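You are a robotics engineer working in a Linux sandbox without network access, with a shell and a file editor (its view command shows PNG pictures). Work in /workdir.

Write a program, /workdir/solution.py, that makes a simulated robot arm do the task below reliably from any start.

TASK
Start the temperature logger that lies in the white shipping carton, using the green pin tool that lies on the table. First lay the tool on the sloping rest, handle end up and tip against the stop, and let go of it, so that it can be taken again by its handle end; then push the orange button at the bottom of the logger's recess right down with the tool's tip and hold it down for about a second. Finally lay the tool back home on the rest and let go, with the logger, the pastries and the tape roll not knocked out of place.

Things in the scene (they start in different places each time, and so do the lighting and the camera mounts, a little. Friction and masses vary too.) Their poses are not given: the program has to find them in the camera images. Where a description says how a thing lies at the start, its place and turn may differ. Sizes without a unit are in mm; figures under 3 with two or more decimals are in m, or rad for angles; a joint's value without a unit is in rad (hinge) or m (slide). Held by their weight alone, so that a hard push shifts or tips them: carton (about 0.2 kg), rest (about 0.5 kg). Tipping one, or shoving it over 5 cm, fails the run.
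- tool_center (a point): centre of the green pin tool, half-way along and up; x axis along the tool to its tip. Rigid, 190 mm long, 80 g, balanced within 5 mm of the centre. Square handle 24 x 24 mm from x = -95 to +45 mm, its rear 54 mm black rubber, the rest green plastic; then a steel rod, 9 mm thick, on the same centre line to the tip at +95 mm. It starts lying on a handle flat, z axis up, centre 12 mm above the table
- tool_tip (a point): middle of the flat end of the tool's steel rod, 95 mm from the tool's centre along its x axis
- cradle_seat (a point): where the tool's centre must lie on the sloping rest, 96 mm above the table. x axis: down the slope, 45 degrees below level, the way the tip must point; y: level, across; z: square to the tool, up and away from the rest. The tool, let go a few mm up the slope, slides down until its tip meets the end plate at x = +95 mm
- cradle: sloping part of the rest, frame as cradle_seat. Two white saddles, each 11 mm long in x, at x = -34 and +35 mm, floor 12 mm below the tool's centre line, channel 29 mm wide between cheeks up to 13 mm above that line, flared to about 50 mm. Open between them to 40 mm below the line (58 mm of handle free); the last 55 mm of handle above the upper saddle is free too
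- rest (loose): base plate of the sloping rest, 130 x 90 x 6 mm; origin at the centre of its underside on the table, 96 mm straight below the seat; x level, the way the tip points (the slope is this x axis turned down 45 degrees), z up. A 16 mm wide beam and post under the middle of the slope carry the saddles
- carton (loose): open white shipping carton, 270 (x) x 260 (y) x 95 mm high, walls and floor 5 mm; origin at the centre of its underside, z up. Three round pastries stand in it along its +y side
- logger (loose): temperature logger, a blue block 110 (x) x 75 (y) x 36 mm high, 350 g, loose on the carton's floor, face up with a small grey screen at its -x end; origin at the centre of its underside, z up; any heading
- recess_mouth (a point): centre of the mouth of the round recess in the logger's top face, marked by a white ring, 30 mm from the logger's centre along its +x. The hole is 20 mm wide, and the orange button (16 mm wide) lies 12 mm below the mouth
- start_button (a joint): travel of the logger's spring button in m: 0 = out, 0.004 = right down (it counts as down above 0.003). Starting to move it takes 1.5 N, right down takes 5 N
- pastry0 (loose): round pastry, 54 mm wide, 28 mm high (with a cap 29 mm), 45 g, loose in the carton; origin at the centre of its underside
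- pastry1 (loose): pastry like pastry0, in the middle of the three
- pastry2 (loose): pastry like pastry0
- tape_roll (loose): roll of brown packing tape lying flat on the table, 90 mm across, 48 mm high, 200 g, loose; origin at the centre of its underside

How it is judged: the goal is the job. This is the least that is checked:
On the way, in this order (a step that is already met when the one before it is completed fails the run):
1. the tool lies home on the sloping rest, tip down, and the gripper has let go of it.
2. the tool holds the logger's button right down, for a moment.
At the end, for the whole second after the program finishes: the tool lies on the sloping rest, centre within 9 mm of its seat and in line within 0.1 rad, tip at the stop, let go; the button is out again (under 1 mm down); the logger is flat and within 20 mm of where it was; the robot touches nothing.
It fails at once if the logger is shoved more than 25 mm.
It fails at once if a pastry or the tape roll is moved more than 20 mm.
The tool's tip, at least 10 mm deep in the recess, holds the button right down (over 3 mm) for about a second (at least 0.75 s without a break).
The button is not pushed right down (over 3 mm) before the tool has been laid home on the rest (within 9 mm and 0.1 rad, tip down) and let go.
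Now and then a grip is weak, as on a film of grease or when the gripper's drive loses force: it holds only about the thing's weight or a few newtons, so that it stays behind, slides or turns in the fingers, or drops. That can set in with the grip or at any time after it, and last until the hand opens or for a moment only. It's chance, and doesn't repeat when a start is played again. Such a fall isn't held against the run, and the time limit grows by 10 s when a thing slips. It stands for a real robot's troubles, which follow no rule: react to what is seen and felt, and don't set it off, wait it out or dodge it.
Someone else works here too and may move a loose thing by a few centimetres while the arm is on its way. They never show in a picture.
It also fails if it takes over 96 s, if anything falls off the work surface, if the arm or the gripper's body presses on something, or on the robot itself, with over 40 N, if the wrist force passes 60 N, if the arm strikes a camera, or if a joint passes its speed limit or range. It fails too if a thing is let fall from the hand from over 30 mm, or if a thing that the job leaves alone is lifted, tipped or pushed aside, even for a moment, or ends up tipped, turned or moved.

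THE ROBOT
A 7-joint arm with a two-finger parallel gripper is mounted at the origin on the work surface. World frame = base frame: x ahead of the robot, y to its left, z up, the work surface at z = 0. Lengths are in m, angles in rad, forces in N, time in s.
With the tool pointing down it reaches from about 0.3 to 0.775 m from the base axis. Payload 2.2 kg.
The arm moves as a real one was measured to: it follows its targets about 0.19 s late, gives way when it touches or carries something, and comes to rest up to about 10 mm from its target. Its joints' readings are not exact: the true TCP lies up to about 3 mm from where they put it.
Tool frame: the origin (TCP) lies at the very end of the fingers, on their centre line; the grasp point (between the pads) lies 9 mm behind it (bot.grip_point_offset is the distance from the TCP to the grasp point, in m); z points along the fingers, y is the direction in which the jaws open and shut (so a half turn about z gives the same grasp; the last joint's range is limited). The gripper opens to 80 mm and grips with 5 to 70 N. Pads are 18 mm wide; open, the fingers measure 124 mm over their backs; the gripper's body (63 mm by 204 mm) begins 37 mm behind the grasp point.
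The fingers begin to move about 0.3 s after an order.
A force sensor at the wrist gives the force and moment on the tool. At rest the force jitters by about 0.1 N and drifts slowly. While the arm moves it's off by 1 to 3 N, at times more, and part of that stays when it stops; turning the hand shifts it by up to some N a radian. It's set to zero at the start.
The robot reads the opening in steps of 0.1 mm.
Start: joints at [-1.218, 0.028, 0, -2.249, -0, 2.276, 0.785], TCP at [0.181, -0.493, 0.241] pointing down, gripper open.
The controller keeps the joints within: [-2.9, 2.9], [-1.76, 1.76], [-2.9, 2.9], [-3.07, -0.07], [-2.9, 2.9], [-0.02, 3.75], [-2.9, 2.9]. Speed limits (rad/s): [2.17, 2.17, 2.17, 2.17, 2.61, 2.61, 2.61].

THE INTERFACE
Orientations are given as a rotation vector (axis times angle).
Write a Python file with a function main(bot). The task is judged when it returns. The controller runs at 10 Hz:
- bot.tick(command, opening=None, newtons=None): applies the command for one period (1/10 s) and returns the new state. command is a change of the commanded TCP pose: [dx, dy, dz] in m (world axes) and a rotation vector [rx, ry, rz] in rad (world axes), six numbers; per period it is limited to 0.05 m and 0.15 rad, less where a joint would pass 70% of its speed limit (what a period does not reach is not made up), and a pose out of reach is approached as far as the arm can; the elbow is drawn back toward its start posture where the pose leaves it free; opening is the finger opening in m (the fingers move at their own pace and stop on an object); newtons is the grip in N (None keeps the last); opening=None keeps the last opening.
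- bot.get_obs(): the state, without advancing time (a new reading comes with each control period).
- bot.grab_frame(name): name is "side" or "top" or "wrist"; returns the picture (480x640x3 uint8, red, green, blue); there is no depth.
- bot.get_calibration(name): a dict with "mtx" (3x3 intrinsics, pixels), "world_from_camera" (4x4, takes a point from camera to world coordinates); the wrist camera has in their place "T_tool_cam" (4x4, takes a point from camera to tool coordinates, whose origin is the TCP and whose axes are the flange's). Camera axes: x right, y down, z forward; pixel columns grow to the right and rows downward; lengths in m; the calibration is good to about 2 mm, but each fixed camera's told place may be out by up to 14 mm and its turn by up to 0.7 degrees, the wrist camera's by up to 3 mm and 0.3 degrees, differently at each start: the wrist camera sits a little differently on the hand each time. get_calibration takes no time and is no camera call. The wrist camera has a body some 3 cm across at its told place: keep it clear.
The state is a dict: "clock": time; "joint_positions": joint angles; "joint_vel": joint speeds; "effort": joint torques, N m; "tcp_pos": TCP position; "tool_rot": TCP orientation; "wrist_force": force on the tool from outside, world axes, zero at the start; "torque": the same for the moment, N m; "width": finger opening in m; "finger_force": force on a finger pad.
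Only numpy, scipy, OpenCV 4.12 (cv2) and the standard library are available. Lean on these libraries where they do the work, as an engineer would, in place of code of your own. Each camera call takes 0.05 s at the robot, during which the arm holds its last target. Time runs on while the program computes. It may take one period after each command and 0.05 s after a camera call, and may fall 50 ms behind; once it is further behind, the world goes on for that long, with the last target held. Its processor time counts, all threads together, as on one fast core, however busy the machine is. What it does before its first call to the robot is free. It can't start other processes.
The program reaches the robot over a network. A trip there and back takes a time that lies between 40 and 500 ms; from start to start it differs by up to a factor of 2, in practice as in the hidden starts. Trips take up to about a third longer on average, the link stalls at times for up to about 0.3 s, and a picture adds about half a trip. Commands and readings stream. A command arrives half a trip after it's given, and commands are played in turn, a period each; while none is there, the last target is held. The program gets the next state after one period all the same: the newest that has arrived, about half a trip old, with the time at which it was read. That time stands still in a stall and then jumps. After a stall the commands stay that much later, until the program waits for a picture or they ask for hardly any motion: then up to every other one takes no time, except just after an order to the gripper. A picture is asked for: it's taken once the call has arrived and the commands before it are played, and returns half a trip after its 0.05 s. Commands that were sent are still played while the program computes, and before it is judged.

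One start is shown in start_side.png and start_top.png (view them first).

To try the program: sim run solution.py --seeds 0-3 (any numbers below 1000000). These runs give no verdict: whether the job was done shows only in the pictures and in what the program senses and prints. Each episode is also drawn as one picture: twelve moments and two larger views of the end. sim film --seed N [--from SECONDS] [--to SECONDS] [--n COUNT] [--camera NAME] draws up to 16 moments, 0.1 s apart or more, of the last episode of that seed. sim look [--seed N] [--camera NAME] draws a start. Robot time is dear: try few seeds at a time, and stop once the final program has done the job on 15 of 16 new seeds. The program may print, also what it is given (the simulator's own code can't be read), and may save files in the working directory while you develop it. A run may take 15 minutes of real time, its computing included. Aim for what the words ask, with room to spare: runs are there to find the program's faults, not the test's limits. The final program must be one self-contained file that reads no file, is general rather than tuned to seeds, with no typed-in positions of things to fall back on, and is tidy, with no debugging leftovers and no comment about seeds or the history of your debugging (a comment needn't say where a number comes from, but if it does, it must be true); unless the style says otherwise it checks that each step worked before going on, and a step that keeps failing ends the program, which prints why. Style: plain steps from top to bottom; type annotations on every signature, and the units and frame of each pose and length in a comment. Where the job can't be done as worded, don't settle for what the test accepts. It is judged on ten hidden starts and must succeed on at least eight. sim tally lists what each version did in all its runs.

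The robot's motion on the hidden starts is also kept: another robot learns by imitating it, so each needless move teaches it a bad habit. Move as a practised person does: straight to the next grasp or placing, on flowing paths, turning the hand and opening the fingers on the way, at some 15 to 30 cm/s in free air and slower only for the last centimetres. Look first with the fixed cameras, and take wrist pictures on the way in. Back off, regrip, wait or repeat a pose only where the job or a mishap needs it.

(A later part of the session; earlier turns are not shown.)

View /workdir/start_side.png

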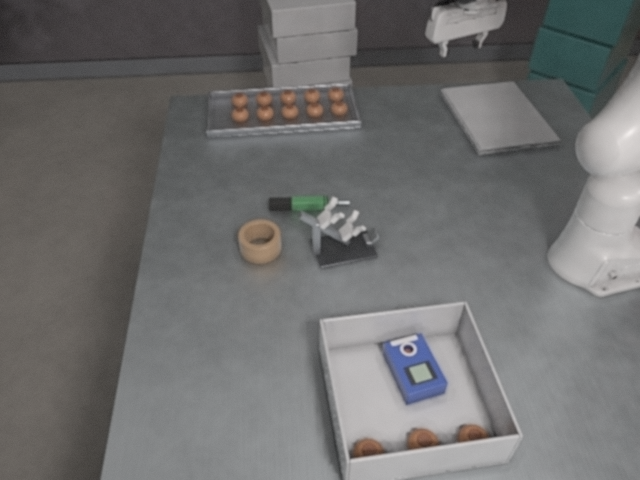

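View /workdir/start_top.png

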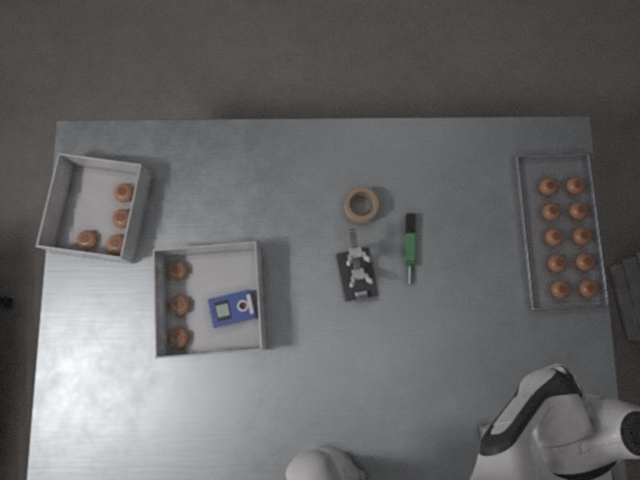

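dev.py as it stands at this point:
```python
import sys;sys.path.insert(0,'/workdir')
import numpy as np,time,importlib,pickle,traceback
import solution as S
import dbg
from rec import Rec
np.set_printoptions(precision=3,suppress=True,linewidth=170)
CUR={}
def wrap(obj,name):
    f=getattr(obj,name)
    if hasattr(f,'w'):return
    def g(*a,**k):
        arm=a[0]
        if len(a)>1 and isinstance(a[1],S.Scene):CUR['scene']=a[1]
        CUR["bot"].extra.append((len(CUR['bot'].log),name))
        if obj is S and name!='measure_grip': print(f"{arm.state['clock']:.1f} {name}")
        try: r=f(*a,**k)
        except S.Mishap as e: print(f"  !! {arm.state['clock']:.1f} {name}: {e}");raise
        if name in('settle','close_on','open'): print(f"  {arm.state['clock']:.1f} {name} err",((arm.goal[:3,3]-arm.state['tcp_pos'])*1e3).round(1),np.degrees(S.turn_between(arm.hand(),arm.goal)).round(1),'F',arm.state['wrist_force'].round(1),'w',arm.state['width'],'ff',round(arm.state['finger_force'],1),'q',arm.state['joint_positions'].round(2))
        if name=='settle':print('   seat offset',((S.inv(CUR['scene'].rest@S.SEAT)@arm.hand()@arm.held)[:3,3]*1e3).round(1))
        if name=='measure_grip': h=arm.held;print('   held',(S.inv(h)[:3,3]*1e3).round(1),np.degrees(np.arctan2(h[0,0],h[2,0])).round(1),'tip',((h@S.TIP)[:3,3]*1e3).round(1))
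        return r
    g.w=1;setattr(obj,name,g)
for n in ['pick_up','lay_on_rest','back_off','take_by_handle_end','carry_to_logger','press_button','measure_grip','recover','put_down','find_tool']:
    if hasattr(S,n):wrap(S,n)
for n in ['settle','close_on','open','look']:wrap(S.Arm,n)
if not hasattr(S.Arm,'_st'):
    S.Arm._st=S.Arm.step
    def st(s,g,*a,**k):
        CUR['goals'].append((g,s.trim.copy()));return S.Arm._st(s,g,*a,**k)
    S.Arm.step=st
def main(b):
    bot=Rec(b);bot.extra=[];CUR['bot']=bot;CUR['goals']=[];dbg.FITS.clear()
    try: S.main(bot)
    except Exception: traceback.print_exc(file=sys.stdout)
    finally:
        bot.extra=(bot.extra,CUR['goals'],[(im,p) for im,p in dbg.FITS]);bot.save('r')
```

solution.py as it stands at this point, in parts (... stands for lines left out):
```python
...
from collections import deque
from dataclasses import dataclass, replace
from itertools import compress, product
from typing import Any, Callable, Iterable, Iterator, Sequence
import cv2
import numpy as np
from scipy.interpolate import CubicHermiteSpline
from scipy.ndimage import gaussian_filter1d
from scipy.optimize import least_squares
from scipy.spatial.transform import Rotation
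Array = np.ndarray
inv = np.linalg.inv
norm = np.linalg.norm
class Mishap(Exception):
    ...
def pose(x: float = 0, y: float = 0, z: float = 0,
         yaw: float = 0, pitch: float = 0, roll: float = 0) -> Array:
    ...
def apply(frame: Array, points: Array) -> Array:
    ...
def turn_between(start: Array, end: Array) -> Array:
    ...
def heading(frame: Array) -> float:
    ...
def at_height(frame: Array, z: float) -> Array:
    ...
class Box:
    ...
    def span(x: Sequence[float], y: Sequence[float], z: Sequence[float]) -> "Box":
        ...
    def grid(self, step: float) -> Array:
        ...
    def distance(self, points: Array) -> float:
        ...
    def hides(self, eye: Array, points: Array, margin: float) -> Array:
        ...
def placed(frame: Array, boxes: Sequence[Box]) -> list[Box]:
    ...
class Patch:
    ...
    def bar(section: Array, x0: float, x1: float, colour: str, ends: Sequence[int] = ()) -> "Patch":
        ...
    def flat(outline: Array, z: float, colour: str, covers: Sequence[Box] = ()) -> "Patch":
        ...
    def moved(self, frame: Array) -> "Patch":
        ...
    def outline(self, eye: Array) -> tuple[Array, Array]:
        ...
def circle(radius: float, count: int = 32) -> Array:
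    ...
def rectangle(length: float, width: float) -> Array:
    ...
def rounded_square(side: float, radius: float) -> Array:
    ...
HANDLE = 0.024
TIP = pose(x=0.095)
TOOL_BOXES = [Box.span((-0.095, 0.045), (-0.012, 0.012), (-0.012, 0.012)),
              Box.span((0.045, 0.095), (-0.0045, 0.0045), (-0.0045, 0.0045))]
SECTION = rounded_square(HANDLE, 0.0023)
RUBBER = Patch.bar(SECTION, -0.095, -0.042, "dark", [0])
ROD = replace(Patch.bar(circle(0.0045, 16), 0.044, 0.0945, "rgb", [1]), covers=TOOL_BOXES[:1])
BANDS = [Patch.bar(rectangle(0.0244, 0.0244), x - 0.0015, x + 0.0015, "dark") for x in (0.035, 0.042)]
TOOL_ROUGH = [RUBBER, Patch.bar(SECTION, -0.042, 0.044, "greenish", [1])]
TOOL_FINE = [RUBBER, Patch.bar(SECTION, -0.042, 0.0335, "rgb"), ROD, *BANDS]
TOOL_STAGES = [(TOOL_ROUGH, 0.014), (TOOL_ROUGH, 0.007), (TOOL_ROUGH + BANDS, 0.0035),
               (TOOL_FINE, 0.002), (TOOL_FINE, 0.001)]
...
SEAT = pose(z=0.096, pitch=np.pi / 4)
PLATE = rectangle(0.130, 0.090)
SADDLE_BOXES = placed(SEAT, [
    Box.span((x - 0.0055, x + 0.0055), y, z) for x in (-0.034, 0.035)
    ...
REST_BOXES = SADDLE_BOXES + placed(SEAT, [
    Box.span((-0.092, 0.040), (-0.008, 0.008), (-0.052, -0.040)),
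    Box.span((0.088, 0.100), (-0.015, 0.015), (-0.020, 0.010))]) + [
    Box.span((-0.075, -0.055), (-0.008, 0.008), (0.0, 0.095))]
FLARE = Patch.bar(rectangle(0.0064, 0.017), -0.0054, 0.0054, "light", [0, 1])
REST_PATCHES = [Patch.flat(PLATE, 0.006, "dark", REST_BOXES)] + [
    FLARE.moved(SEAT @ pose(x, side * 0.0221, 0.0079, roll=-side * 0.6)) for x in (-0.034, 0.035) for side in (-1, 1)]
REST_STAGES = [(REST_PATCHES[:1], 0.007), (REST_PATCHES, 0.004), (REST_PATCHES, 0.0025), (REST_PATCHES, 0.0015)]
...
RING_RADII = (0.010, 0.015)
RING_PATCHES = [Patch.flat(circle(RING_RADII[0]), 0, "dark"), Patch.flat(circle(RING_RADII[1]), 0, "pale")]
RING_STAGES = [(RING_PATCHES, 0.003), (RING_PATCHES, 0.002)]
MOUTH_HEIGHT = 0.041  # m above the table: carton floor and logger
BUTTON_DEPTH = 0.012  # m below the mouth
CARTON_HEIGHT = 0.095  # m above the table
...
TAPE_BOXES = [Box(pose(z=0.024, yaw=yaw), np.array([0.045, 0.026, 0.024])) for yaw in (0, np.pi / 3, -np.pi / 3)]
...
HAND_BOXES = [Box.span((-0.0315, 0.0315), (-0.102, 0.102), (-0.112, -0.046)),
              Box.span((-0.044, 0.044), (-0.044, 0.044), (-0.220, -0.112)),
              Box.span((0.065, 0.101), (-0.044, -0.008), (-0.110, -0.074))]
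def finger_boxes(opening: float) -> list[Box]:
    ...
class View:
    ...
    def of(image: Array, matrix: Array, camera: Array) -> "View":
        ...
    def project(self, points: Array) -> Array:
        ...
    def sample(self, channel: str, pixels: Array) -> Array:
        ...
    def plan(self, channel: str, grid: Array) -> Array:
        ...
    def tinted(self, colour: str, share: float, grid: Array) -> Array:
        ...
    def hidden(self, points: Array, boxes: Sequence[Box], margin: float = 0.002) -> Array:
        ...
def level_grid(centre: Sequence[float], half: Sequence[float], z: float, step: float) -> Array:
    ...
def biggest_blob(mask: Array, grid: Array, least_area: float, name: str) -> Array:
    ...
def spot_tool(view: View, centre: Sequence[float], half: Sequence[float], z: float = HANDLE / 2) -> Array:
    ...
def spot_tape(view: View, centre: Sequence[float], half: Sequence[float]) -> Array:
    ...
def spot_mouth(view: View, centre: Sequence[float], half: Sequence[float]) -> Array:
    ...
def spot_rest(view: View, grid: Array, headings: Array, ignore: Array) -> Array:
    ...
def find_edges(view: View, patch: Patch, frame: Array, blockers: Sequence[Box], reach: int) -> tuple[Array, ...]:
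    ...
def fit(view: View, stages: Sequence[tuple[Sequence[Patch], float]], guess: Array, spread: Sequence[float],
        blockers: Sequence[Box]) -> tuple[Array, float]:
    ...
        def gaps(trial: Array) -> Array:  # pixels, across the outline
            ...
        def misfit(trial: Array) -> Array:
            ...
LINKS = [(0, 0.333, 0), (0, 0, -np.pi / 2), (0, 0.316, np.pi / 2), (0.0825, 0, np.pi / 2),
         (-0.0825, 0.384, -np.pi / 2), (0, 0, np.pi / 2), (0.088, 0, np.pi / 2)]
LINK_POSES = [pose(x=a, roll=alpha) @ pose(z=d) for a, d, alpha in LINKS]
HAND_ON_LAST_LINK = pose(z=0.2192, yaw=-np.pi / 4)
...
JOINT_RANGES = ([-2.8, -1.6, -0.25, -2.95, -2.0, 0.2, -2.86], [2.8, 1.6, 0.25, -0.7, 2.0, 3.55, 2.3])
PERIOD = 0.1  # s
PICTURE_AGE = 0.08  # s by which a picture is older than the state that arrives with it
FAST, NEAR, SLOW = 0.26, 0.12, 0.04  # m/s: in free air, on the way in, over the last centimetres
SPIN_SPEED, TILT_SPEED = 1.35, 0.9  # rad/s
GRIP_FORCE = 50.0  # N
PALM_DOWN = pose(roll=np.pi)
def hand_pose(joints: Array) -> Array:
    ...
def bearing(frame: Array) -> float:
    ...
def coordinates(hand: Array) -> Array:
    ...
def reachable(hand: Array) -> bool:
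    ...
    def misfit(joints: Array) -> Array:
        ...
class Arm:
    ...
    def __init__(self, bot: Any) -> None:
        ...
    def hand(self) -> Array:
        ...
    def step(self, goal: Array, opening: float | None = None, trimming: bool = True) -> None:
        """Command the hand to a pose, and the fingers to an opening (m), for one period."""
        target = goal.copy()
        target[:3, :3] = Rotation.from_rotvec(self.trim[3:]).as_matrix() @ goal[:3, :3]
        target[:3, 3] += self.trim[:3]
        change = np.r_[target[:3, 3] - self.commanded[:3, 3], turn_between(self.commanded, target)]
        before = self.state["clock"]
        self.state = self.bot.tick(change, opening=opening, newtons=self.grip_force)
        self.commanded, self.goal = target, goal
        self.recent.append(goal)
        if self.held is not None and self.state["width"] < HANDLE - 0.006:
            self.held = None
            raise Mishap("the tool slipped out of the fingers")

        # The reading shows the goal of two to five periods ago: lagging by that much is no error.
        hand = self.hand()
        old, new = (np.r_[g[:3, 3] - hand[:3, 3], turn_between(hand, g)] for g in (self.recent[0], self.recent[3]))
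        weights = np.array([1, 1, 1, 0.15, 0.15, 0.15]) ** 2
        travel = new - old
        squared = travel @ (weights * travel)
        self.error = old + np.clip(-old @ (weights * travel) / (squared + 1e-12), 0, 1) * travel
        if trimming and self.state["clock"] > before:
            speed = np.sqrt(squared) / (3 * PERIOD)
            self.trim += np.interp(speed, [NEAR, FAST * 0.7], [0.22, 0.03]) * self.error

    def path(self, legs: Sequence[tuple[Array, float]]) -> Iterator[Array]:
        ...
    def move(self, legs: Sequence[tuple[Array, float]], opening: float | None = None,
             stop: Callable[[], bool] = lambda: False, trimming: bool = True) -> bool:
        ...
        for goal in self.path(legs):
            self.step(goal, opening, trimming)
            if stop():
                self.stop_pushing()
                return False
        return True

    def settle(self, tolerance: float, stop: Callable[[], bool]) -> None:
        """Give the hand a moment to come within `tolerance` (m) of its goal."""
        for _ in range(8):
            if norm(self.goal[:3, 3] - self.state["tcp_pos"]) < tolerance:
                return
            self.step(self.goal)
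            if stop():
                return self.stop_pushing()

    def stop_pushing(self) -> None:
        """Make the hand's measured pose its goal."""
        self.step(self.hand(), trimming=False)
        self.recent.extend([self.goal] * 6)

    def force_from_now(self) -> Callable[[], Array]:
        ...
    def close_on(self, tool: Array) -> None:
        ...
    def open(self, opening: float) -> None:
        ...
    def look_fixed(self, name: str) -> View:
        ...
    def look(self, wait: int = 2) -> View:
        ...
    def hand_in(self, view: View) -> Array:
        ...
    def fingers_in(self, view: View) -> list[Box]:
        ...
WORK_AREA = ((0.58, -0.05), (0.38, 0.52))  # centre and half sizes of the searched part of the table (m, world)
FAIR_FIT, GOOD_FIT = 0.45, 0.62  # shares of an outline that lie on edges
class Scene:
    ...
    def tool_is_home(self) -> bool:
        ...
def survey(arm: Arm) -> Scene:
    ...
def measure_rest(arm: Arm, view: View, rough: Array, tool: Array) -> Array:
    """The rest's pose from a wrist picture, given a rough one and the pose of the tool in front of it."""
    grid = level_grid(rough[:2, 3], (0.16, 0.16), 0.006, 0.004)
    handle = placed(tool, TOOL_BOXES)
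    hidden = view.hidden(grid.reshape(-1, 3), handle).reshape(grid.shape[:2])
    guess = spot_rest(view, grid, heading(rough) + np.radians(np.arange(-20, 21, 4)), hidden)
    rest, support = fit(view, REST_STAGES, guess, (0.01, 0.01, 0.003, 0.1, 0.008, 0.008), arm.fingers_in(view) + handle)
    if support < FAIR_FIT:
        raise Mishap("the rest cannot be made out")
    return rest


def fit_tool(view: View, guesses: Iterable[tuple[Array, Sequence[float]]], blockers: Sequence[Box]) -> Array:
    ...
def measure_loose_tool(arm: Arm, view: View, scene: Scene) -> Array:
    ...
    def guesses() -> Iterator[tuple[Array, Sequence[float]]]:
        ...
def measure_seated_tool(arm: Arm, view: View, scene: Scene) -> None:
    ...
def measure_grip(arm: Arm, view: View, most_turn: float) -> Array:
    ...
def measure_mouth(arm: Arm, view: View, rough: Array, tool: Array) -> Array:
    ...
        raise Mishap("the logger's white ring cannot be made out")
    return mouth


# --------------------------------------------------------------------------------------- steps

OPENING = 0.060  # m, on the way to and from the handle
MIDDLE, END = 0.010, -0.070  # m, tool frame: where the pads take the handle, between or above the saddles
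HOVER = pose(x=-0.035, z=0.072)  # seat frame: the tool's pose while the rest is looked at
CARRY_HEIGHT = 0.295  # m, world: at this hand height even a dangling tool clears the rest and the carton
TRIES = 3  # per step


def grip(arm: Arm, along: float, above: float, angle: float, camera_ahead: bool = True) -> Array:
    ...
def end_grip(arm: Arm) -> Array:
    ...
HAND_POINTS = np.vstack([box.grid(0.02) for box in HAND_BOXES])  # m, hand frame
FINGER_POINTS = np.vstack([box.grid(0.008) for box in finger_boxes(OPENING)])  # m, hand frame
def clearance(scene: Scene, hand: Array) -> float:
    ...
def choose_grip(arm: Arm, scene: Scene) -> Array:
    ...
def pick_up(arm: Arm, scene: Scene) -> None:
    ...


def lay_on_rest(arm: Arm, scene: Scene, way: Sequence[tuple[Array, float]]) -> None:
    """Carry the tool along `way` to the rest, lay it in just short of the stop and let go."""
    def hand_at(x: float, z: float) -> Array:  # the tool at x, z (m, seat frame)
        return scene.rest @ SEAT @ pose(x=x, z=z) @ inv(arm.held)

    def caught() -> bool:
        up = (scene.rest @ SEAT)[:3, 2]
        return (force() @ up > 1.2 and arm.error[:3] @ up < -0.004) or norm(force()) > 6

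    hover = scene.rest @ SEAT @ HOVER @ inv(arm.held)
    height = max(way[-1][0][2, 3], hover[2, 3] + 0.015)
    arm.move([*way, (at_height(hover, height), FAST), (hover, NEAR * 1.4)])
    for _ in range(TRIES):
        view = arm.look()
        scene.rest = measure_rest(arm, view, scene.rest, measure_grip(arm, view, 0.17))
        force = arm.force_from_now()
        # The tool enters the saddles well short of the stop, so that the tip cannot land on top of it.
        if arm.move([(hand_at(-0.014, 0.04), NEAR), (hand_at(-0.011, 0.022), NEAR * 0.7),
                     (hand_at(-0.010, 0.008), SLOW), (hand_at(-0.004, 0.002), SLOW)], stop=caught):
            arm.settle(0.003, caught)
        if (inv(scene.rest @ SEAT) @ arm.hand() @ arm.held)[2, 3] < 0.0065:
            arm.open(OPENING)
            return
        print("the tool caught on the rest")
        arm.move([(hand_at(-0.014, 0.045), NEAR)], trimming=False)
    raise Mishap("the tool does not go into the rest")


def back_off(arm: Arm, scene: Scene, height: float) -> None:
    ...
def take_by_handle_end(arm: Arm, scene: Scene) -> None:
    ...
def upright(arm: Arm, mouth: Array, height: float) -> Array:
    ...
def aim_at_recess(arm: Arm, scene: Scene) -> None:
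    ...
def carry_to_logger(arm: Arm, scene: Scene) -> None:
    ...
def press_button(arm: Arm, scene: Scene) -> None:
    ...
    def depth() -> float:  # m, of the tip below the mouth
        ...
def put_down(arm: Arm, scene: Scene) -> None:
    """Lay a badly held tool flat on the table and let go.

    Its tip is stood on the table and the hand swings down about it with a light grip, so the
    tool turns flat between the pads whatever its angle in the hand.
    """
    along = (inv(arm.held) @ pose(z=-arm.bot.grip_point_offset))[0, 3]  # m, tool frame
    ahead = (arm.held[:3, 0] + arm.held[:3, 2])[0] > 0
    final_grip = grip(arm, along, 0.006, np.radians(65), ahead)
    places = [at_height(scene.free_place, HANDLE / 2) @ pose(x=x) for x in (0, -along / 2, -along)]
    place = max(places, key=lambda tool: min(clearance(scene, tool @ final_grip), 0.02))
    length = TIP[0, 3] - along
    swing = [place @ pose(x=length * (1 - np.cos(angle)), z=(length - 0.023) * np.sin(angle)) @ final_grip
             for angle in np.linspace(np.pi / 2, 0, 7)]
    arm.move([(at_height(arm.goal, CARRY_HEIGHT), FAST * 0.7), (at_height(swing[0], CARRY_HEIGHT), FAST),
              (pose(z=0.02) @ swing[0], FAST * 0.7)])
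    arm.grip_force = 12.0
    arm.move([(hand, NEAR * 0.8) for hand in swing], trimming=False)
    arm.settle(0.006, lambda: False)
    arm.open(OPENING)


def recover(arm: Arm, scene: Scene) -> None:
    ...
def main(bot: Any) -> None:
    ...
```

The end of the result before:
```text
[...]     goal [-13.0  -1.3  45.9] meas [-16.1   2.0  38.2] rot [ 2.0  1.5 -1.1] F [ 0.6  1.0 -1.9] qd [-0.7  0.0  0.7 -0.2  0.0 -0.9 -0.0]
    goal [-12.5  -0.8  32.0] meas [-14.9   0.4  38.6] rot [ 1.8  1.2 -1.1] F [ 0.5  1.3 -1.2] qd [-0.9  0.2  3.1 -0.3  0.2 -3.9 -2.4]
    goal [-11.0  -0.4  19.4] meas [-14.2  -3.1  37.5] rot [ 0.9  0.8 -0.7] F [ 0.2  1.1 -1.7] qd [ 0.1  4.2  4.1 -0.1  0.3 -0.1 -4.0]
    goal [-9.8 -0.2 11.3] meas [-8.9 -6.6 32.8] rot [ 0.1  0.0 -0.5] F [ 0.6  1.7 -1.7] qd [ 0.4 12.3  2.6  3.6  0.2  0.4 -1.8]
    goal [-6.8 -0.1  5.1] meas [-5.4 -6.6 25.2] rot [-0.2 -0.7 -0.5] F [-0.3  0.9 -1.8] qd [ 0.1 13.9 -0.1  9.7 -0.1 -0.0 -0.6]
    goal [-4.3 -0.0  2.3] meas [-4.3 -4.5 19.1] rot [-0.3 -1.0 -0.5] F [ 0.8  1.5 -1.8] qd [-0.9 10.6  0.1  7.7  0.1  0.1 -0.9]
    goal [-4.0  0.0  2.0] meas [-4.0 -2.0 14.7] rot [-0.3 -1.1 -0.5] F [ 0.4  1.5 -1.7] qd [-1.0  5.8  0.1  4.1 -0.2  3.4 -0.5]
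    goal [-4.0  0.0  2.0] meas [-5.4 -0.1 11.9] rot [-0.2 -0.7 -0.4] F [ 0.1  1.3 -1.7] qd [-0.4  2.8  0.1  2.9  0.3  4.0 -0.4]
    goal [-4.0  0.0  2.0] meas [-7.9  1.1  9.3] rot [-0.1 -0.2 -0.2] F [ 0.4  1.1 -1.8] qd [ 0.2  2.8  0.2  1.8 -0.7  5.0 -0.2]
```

```bash
cd /workdir; python3 - <<'E'
s=open('solution.py').read()
s=s.replace("""        hand = self.hand()
        old, new = (np.r_[g[:3, 3] - hand[:3, 3], turn_between(hand, g)] for g in (self.recent[0], self.recent[3]))
""","""        hand = self.hand()
        focus = np.zeros(3) if self.held is None else self.held[:3, 3]  # m, hand frame: the point that matters
        old, new = (np.r_[apply(past, focus) - apply(hand, focus), turn_between(hand, past)]
                    for past in (self.recent[0], self.recent[3]))
""")
s=s.replace("np.interp(speed, [NEAR, FAST * 0.7], [0.22, 0.03])","np.interp(speed, [1.5 * SLOW, NEAR, FAST], [0.24, 0.12, 0.02])")
a=s.index("    def settle(");b=s.index("    def stop_pushing")
s=s[:a]+'''    def settle(self, done: Callable[[], bool]) -> None:
        """Give the lagging arm up to a second to arrive."""
        for _ in range(10):
            if not done():
                self.step(self.goal)

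'''+s[b:]
s=s.replace("""        raise Mishap("the rest cannot be made out")
    return rest
""","""        raise Mishap("the rest cannot be made out")
    # The rest stands level, so a tilt is an error in the hand's reading. It also skews the way from the tool to the seat.
    way = (rest @ SEAT)[:3, 3] - tool[:3, 3]
    return pose(*((pose(yaw=heading(rest)) @ inv(rest))[:3, :3] @ way - way)) @ rest
""")
a=s.index("        if arm.move([(hand_at(-0.014, 0.04)");b=s.index('    raise Mishap("the tool does not go into')
s=s[:a]+'''        if arm.move([(hand_at(-0.014, 0.04), NEAR), (hand_at(-0.013, 0.026), NEAR * 0.6),
                     (hand_at(-0.012, 0.014), SLOW), (hand_at(-0.003, 0), SLOW)], stop=caught):
            arm.settle(lambda: gap() < 0.006 or caught())
        if gap() < 0.007:
            arm.open(OPENING)
            return
        print("the tool caught on the rest")
        arm.stop_pushing()
        arm.move([(hand_at(-0.014, 0.04), NEAR)])
'''+s[b:]
s=s.replace("""    def caught() -> bool:
""","""    def gap() -> float:  # m, between the handle and the saddles' floor
        return (inv(scene.rest @ SEAT) @ arm.hand() @ arm.held)[2, 3]

    def caught() -> bool:
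""")
s=s.replace("arm.settle(0.006, lambda: False)","arm.settle(lambda: arm.hand()[2, 3] < arm.goal[2, 3] + 0.005)")
s=s.replace("MIDDLE, END = 0.010,","MIDDLE, END = 0.008,")
open('solution.py','w').write(s)
s=open('dev.py').read()
s=s.replace("if name=='settle':print('   seat offset'","if name=='settle' and arm.held is not None:print('   seat offset'")
open('dev.py','w').write(s)
E
sim run dev.py --seeds 4,5,7,8 > o.txt 2>&1; grep -v -e 'fit ' -e 'held' -e ' open ' o.txt | cut -c1-170; grep 'fit ' o.txt | awk '{print $2,$NF}' | tr '\n' ' '
```

```text
seed 4: ran (33.28 s, 0.77 s of it while the program computed)
  peaks (forces smoothed over 0.04 s; joint_speed as a share of its limit): {'wrist_N': 8.49, 'joint_speed': 0.51}
  printed:
    0.0 pick_up
      7.4 close_on err [ 3.3  2.5 -0.5] [ 0.6 -0.2 -0.2] F [1.  0.8 0.2] w 0.023738000000000002 ff 49.3 q [-0.62  1.01  0.18 -1.29 -0.47  1.81 -2.73]
    7.4 lay_on_rest
      12.5 settle err [ 2.1 -0.6 -4.6] [ 0.2 -0.  -0.2] F [ 0.6  0.2 -1.2] w 0.023738000000000002 ff 49.3 q [-0.11  0.4   0.07 -2.3  -0.24  2.93 -1.96]
       seat offset [-4.7 -0.3  4.8]
    13.0 back_off
    14.8 take_by_handle_end
      16.8 close_on err [-2.5 -1.8  0.5] [-0.1 -0.3  0.4] F [-0.1  0.7  1.4] w 0.023452 ff 49.9 q [-0.07  0.63  0.04 -1.61 -0.01  1.97 -2.16]
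    17.7 carry_to_logger
    21.3 press_button
    24.9 lay_on_rest
      30.1 settle err [ 1.1 -0.6 -5.4] [-0.3  0.   0.3] F [ 0.5  0.6 -1.1] w 0.023452 ff 49.9 q [-0.01  0.62 -0.05 -1.6   0.07  1.95 -2.22]
       seat offset [-6.  -0.7  4.7]
    30.6 back_off
    done: the logger is started and the tool lies home on the rest
    /workdir/data/r1799218909.6.pkl
seed 5: ran (34.75 s, 0.85 s of it while the program computed)
  peaks (forces smoothed over 0.04 s; joint_speed as a share of its limit): {'wrist_N': 9.37, 'joint_speed': 0.53}
  printed:
    0.0 pick_up
      7.5 close_on err [-0.6  0.8  1.1] [0.2 0.  0.2] F [ 0.6 -0.3  0.2] w 0.023738000000000002 ff 49.5 q [-0.77  0.95  0.21 -1.44 -0.52  1.89 -2.76]
    7.5 lay_on_rest
      12.8 settle err [ 0.6 -2.4 -5.5] [-0.4 -0.2 -0.1] F [ 0.3 -0.3 -0.4] w 0.023738000000000002 ff 49.5 q [-0.32  0.23  0.13 -2.61 -0.43  3.09 -1.89]
       seat offset [-6.1 -2.1  4.7]
    13.4 back_off
    15.2 take_by_handle_end
      17.3 close_on err [-1.6  0.4  1.2] [ 0.4 -0.8  0.3] F [-0.1 -0.1  2.1] w 0.023452 ff 49.9 q [-0.21  0.37  0.09 -2.05 -0.05  2.13 -2.2 ]
    18.2 carry_to_logger
    22.2 press_button
    25.7 lay_on_rest
      31.4 settle err [ 2.2 -1.3 -4.9] [-0.4 -0.1  0. ] F [ 1.1 -1.1 -0.7] w 0.023452 ff 49.9 q [-0.04  0.35 -0.1  -2.04  0.05  2.11 -2.28]
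       seat offset [-4.8 -1.   5.3]
    32.0 back_off
    done: the logger is started and the tool lies home on the rest
    /workdir/data/r1799218909.4.pkl
seed 7: ran (92.8 s, 3.13 s of it while the program computed)
  peaks (forces smoothed over 0.04 s; joint_speed as a share of its limit): {'wrist_N': 21.95, 'joint_speed': 0.7}
  printed:
    0.0 pick_up
      7.5 close_on err [-1.  -0.2 -0.7] [0.1 0.  0.2] F [0.  0.3 1.7] w 0.023738000000000002 ff 49.6 q [-0.69  0.92  0.34 -1.51 -0.71  1.92 -2.8 ]
    7.5 lay_on_rest
      !! 8.2 lay_on_rest: the tool slipped out of the fingers
    mishap at 8.2 s: the tool slipped out of the fingers
    8.2 recover
    10.1 pick_up
      14.3 close_on err [-1.  -0.1  1.1] [-0.1  0.   0. ] F [-0.1 -0.6 -0.5] w 0.023738000000000002 ff 49.4 q [-0.79  0.99  0.48 -1.45 -0.83  1.85 -2.78]
    14.3 lay_on_rest
      !! 17.1 lay_on_rest: the rest cannot be made out
    mishap at 17.1 s: the rest cannot be made out
    17.1 recover
    17.1 put_down
      23.4 settle err [ 1.   0.2 -3. ] [0.9 0.4 0.4] F [ 0.5  0.  -0.2] w 0.024024 ff 11.9 q [ 2.07 -1.08 -2.31 -1.56 -1.11  1.79 -2.64]
       seat offset [ -79.9   87.9 -185.5]
    25.8 pick_up
      31.8 close_on err [-4.1  2.3 -4. ] [ 1.8  1.1 -0.8] F [-0.7  0.3  0.3] w 0.023595 ff 50.0 q [ 2.13 -1.15 -2.28 -1.44 -1.21  1.66  0.44]
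    31.8 lay_on_rest
      !! 34.7 lay_on_rest: the rest is not in sight
    mishap at 34.7 s: the rest is not in sight
    34.7 recover
    34.7 put_down
      41.0 settle err [-0.9  1.2 -6.2] [-0.  -1.1  0.3] F [-1.3  0.1  6. ] w 0.023881 ff 12.0 q [-0.27  0.86 -0.18 -1.59 -0.23  2.12  0.07]
       seat offset [ -77.1   80.9 -194.2]
    43.3 pick_up
      49.5 close_on err [-0.6  0.6 -0.8] [-0.4 -0.1  1.2] F [ 0.1 -0.3  0.9] w 0.023881 ff 49.0 q [-0.79  0.99  0.5  -1.46 -0.83  1.83 -2.75]
    49.5 lay_on_rest
      54.5 settle err [ 0.8  0.8 -7. ] [-0.5 -0.2 -0. ] F [-1.9  0.2  1.5] w 0.023881 ff 48.9 q [-0.66  0.1   0.28 -2.77  0.2   3.05 -2.68]
       seat offset [-7.5  1.1  5.3]
    55.0 back_off
    56.8 take_by_handle_end
      58.9 close_on err [-4.8 -1.1  1. ] [-2.3 -1.2 -0.4] F [-1.   0.1  0.3] w 0.023452 ff 49.6 q [-0.48  0.24  0.1  -2.24 -0.05  2.18 -2.47]
    59.8 carry_to_logger
    64.0 press_button
    67.4 lay_on_rest
      73.1 settle err [ 1.9  0.9 -8. ] [-1.1  1.2 -0.4] F [-1.8  0.   2. ] w 0.023452 ff 49.6 q [-0.37  0.23 -0.02 -2.23  0.01  2.17 -2.53]
       seat offset [-7.3  0.8  5.8]
    73.6 back_off
      !! 74.9 back_off: the tool cannot be made out
    mishap at 74.9 s: the tool cannot be made out
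    74.9 recover
    76.3 pick_up
      83.3 close_on err [-2.5  1.  -3.2] [ 0.7 -0.2 -0.2] F [-2.   0.7  3.8] w 0.023738000000000002 ff 49.9 q [-0.31  0.19  0.02 -2.78  0.69  3.13 -0.04]
    83.3 lay_on_rest
      86.8 settle err [ 2.3  1.2 -4.7] [-0.1 -0.3 -0.2] F [-0.7 -0.5 -0.8] w 0.023738000000000002 ff 49.9 q [-0.38  0.14  0.04 -2.71  0.49  3.08  0.12]
       seat offset [-4.8  1.5  4.8]
    87.3 back_off
    done: the logger is started and the tool lies home on the rest
    /workdir/data/r1799218959.9.pkl
seed 8: ran (32.47 s, 0.78 s of it while the program computed)
  peaks (forces smoothed over 0.04 s; joint_speed as a share of its limit): {'wrist_N': 8.86, 'joint_speed': 0.59}; upsets: ['pin_tool was moved 16 mm at 3.0 s']
  printed:
    0.0 pick_up
      6.6 close_on err [-2.   0.6  0.1] [ 0.1 -0.   0.4] F [0.8 0.9 0.4] w 0.023738000000000002 ff 49.7 q [-0.68  0.83  0.18 -1.67  0.13  2.02 -1.92]
    6.6 lay_on_rest
      11.3 settle err [ 0.5 -0.1 -4.3] [ 0.  -0.   0.1] F [ 0.3  1.6 -0.1] w 0.023881 ff 15.9 q [-0.22  0.58  0.08 -1.96 -0.11  2.8  -2.28]
       seat offset [-5.7 -0.   3.4]
    11.9 back_off
    13.8 take_by_handle_end
      15.9 close_on err [-4.  -0.2  1.7] [ 0.1 -0.1 -0. ] F [0.1 1.  0.5] w 0.023452 ff 49.9 q [-0.14  0.98  0.02 -0.99 -0.03  1.7  -2.33]
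    16.8 carry_to_logger
    20.5 press_button
    24.0 lay_on_rest
      29.2 settle err [-0.7  0.6 -6.7] [ 0.3  1.1 -0.1] F [-0.1  0.6 -0.7] w 0.023452 ff 50.0 q [-0.09  0.97 -0.07 -0.99  0.03  1.71 -2.38]
       seat offset [-8.1  0.8  2.9]
    29.7 back_off
    done: the logger is started and the tool lies home on the rest
    /workdir/data/r1799218913.0.pkl
seed 4 drawn, picture: /workdir/pics/film_26_4.png
seed 5 drawn, picture: /workdir/pics/film_26_5.png
seed 7 drawn, picture: /workdir/pics/film_26_7.png
seed 8 drawn, picture: /workdir/pics/film_26_8.png
4 run
tool 0.74 tool 0.97 rest 0.88 rest 0.71 tool 0.82 tool 0.82 tool 0.84 ring 0.9 tool 0.84 ring 0.96 tool 0.88 rest 0.92 rest 0.76 tool 0.82 tool 0.63 tool 0.88 rest 0.93 rest 0.8 tool 0.85 tool 0.78 tool 0.78 ring 0.89 tool 0.86 ring 0.83 tool 0.88 rest 0.87 rest 0.82 tool 0.8 tool 0.93 tool 0.8 tool 0.91 tool 0.79 rest 0.33 tool 0.81 tool 0.79 tool 0.72 tool 0.82 tool 0.89 tool 0.77 rest 0.64 rest 0.61 tool 0.94 tool 0.82 tool 0.85 ring 0.89 tool 0.7 ring 0.91 tool 0.84 rest 0.85 rest 0.66 tool 0.22 tool 0.21 tool 0.54 tool 0.35 tool 0.81 tool 0.45 tool 0.85 tool 0.5 tool 0.38 tool 0.48 tool 0.88 tool 0.37 tool 0.19 tool 0.35 tool 0.55 tool 0.34 tool 0.34 tool 0.93 tool 0.39 tool 0.43 tool 0.92 tool 0.34 tool 0.29 tool 0.33 tool 0.91 tool 0.32 tool 0.07 tool 0.24 tool 0.23 tool 0.23 tool 0.86 rest 0.73 rest 0.51 tool 0.88 tool 0.79 tool 0.91 rest 0.88 rest 0.82 tool 0.89 tool 0.7 tool 0.79 ring 0.9 tool 0.73 ring 0.88 tool 0.81 rest 0.92 rest 0.82 tool 0.86
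```

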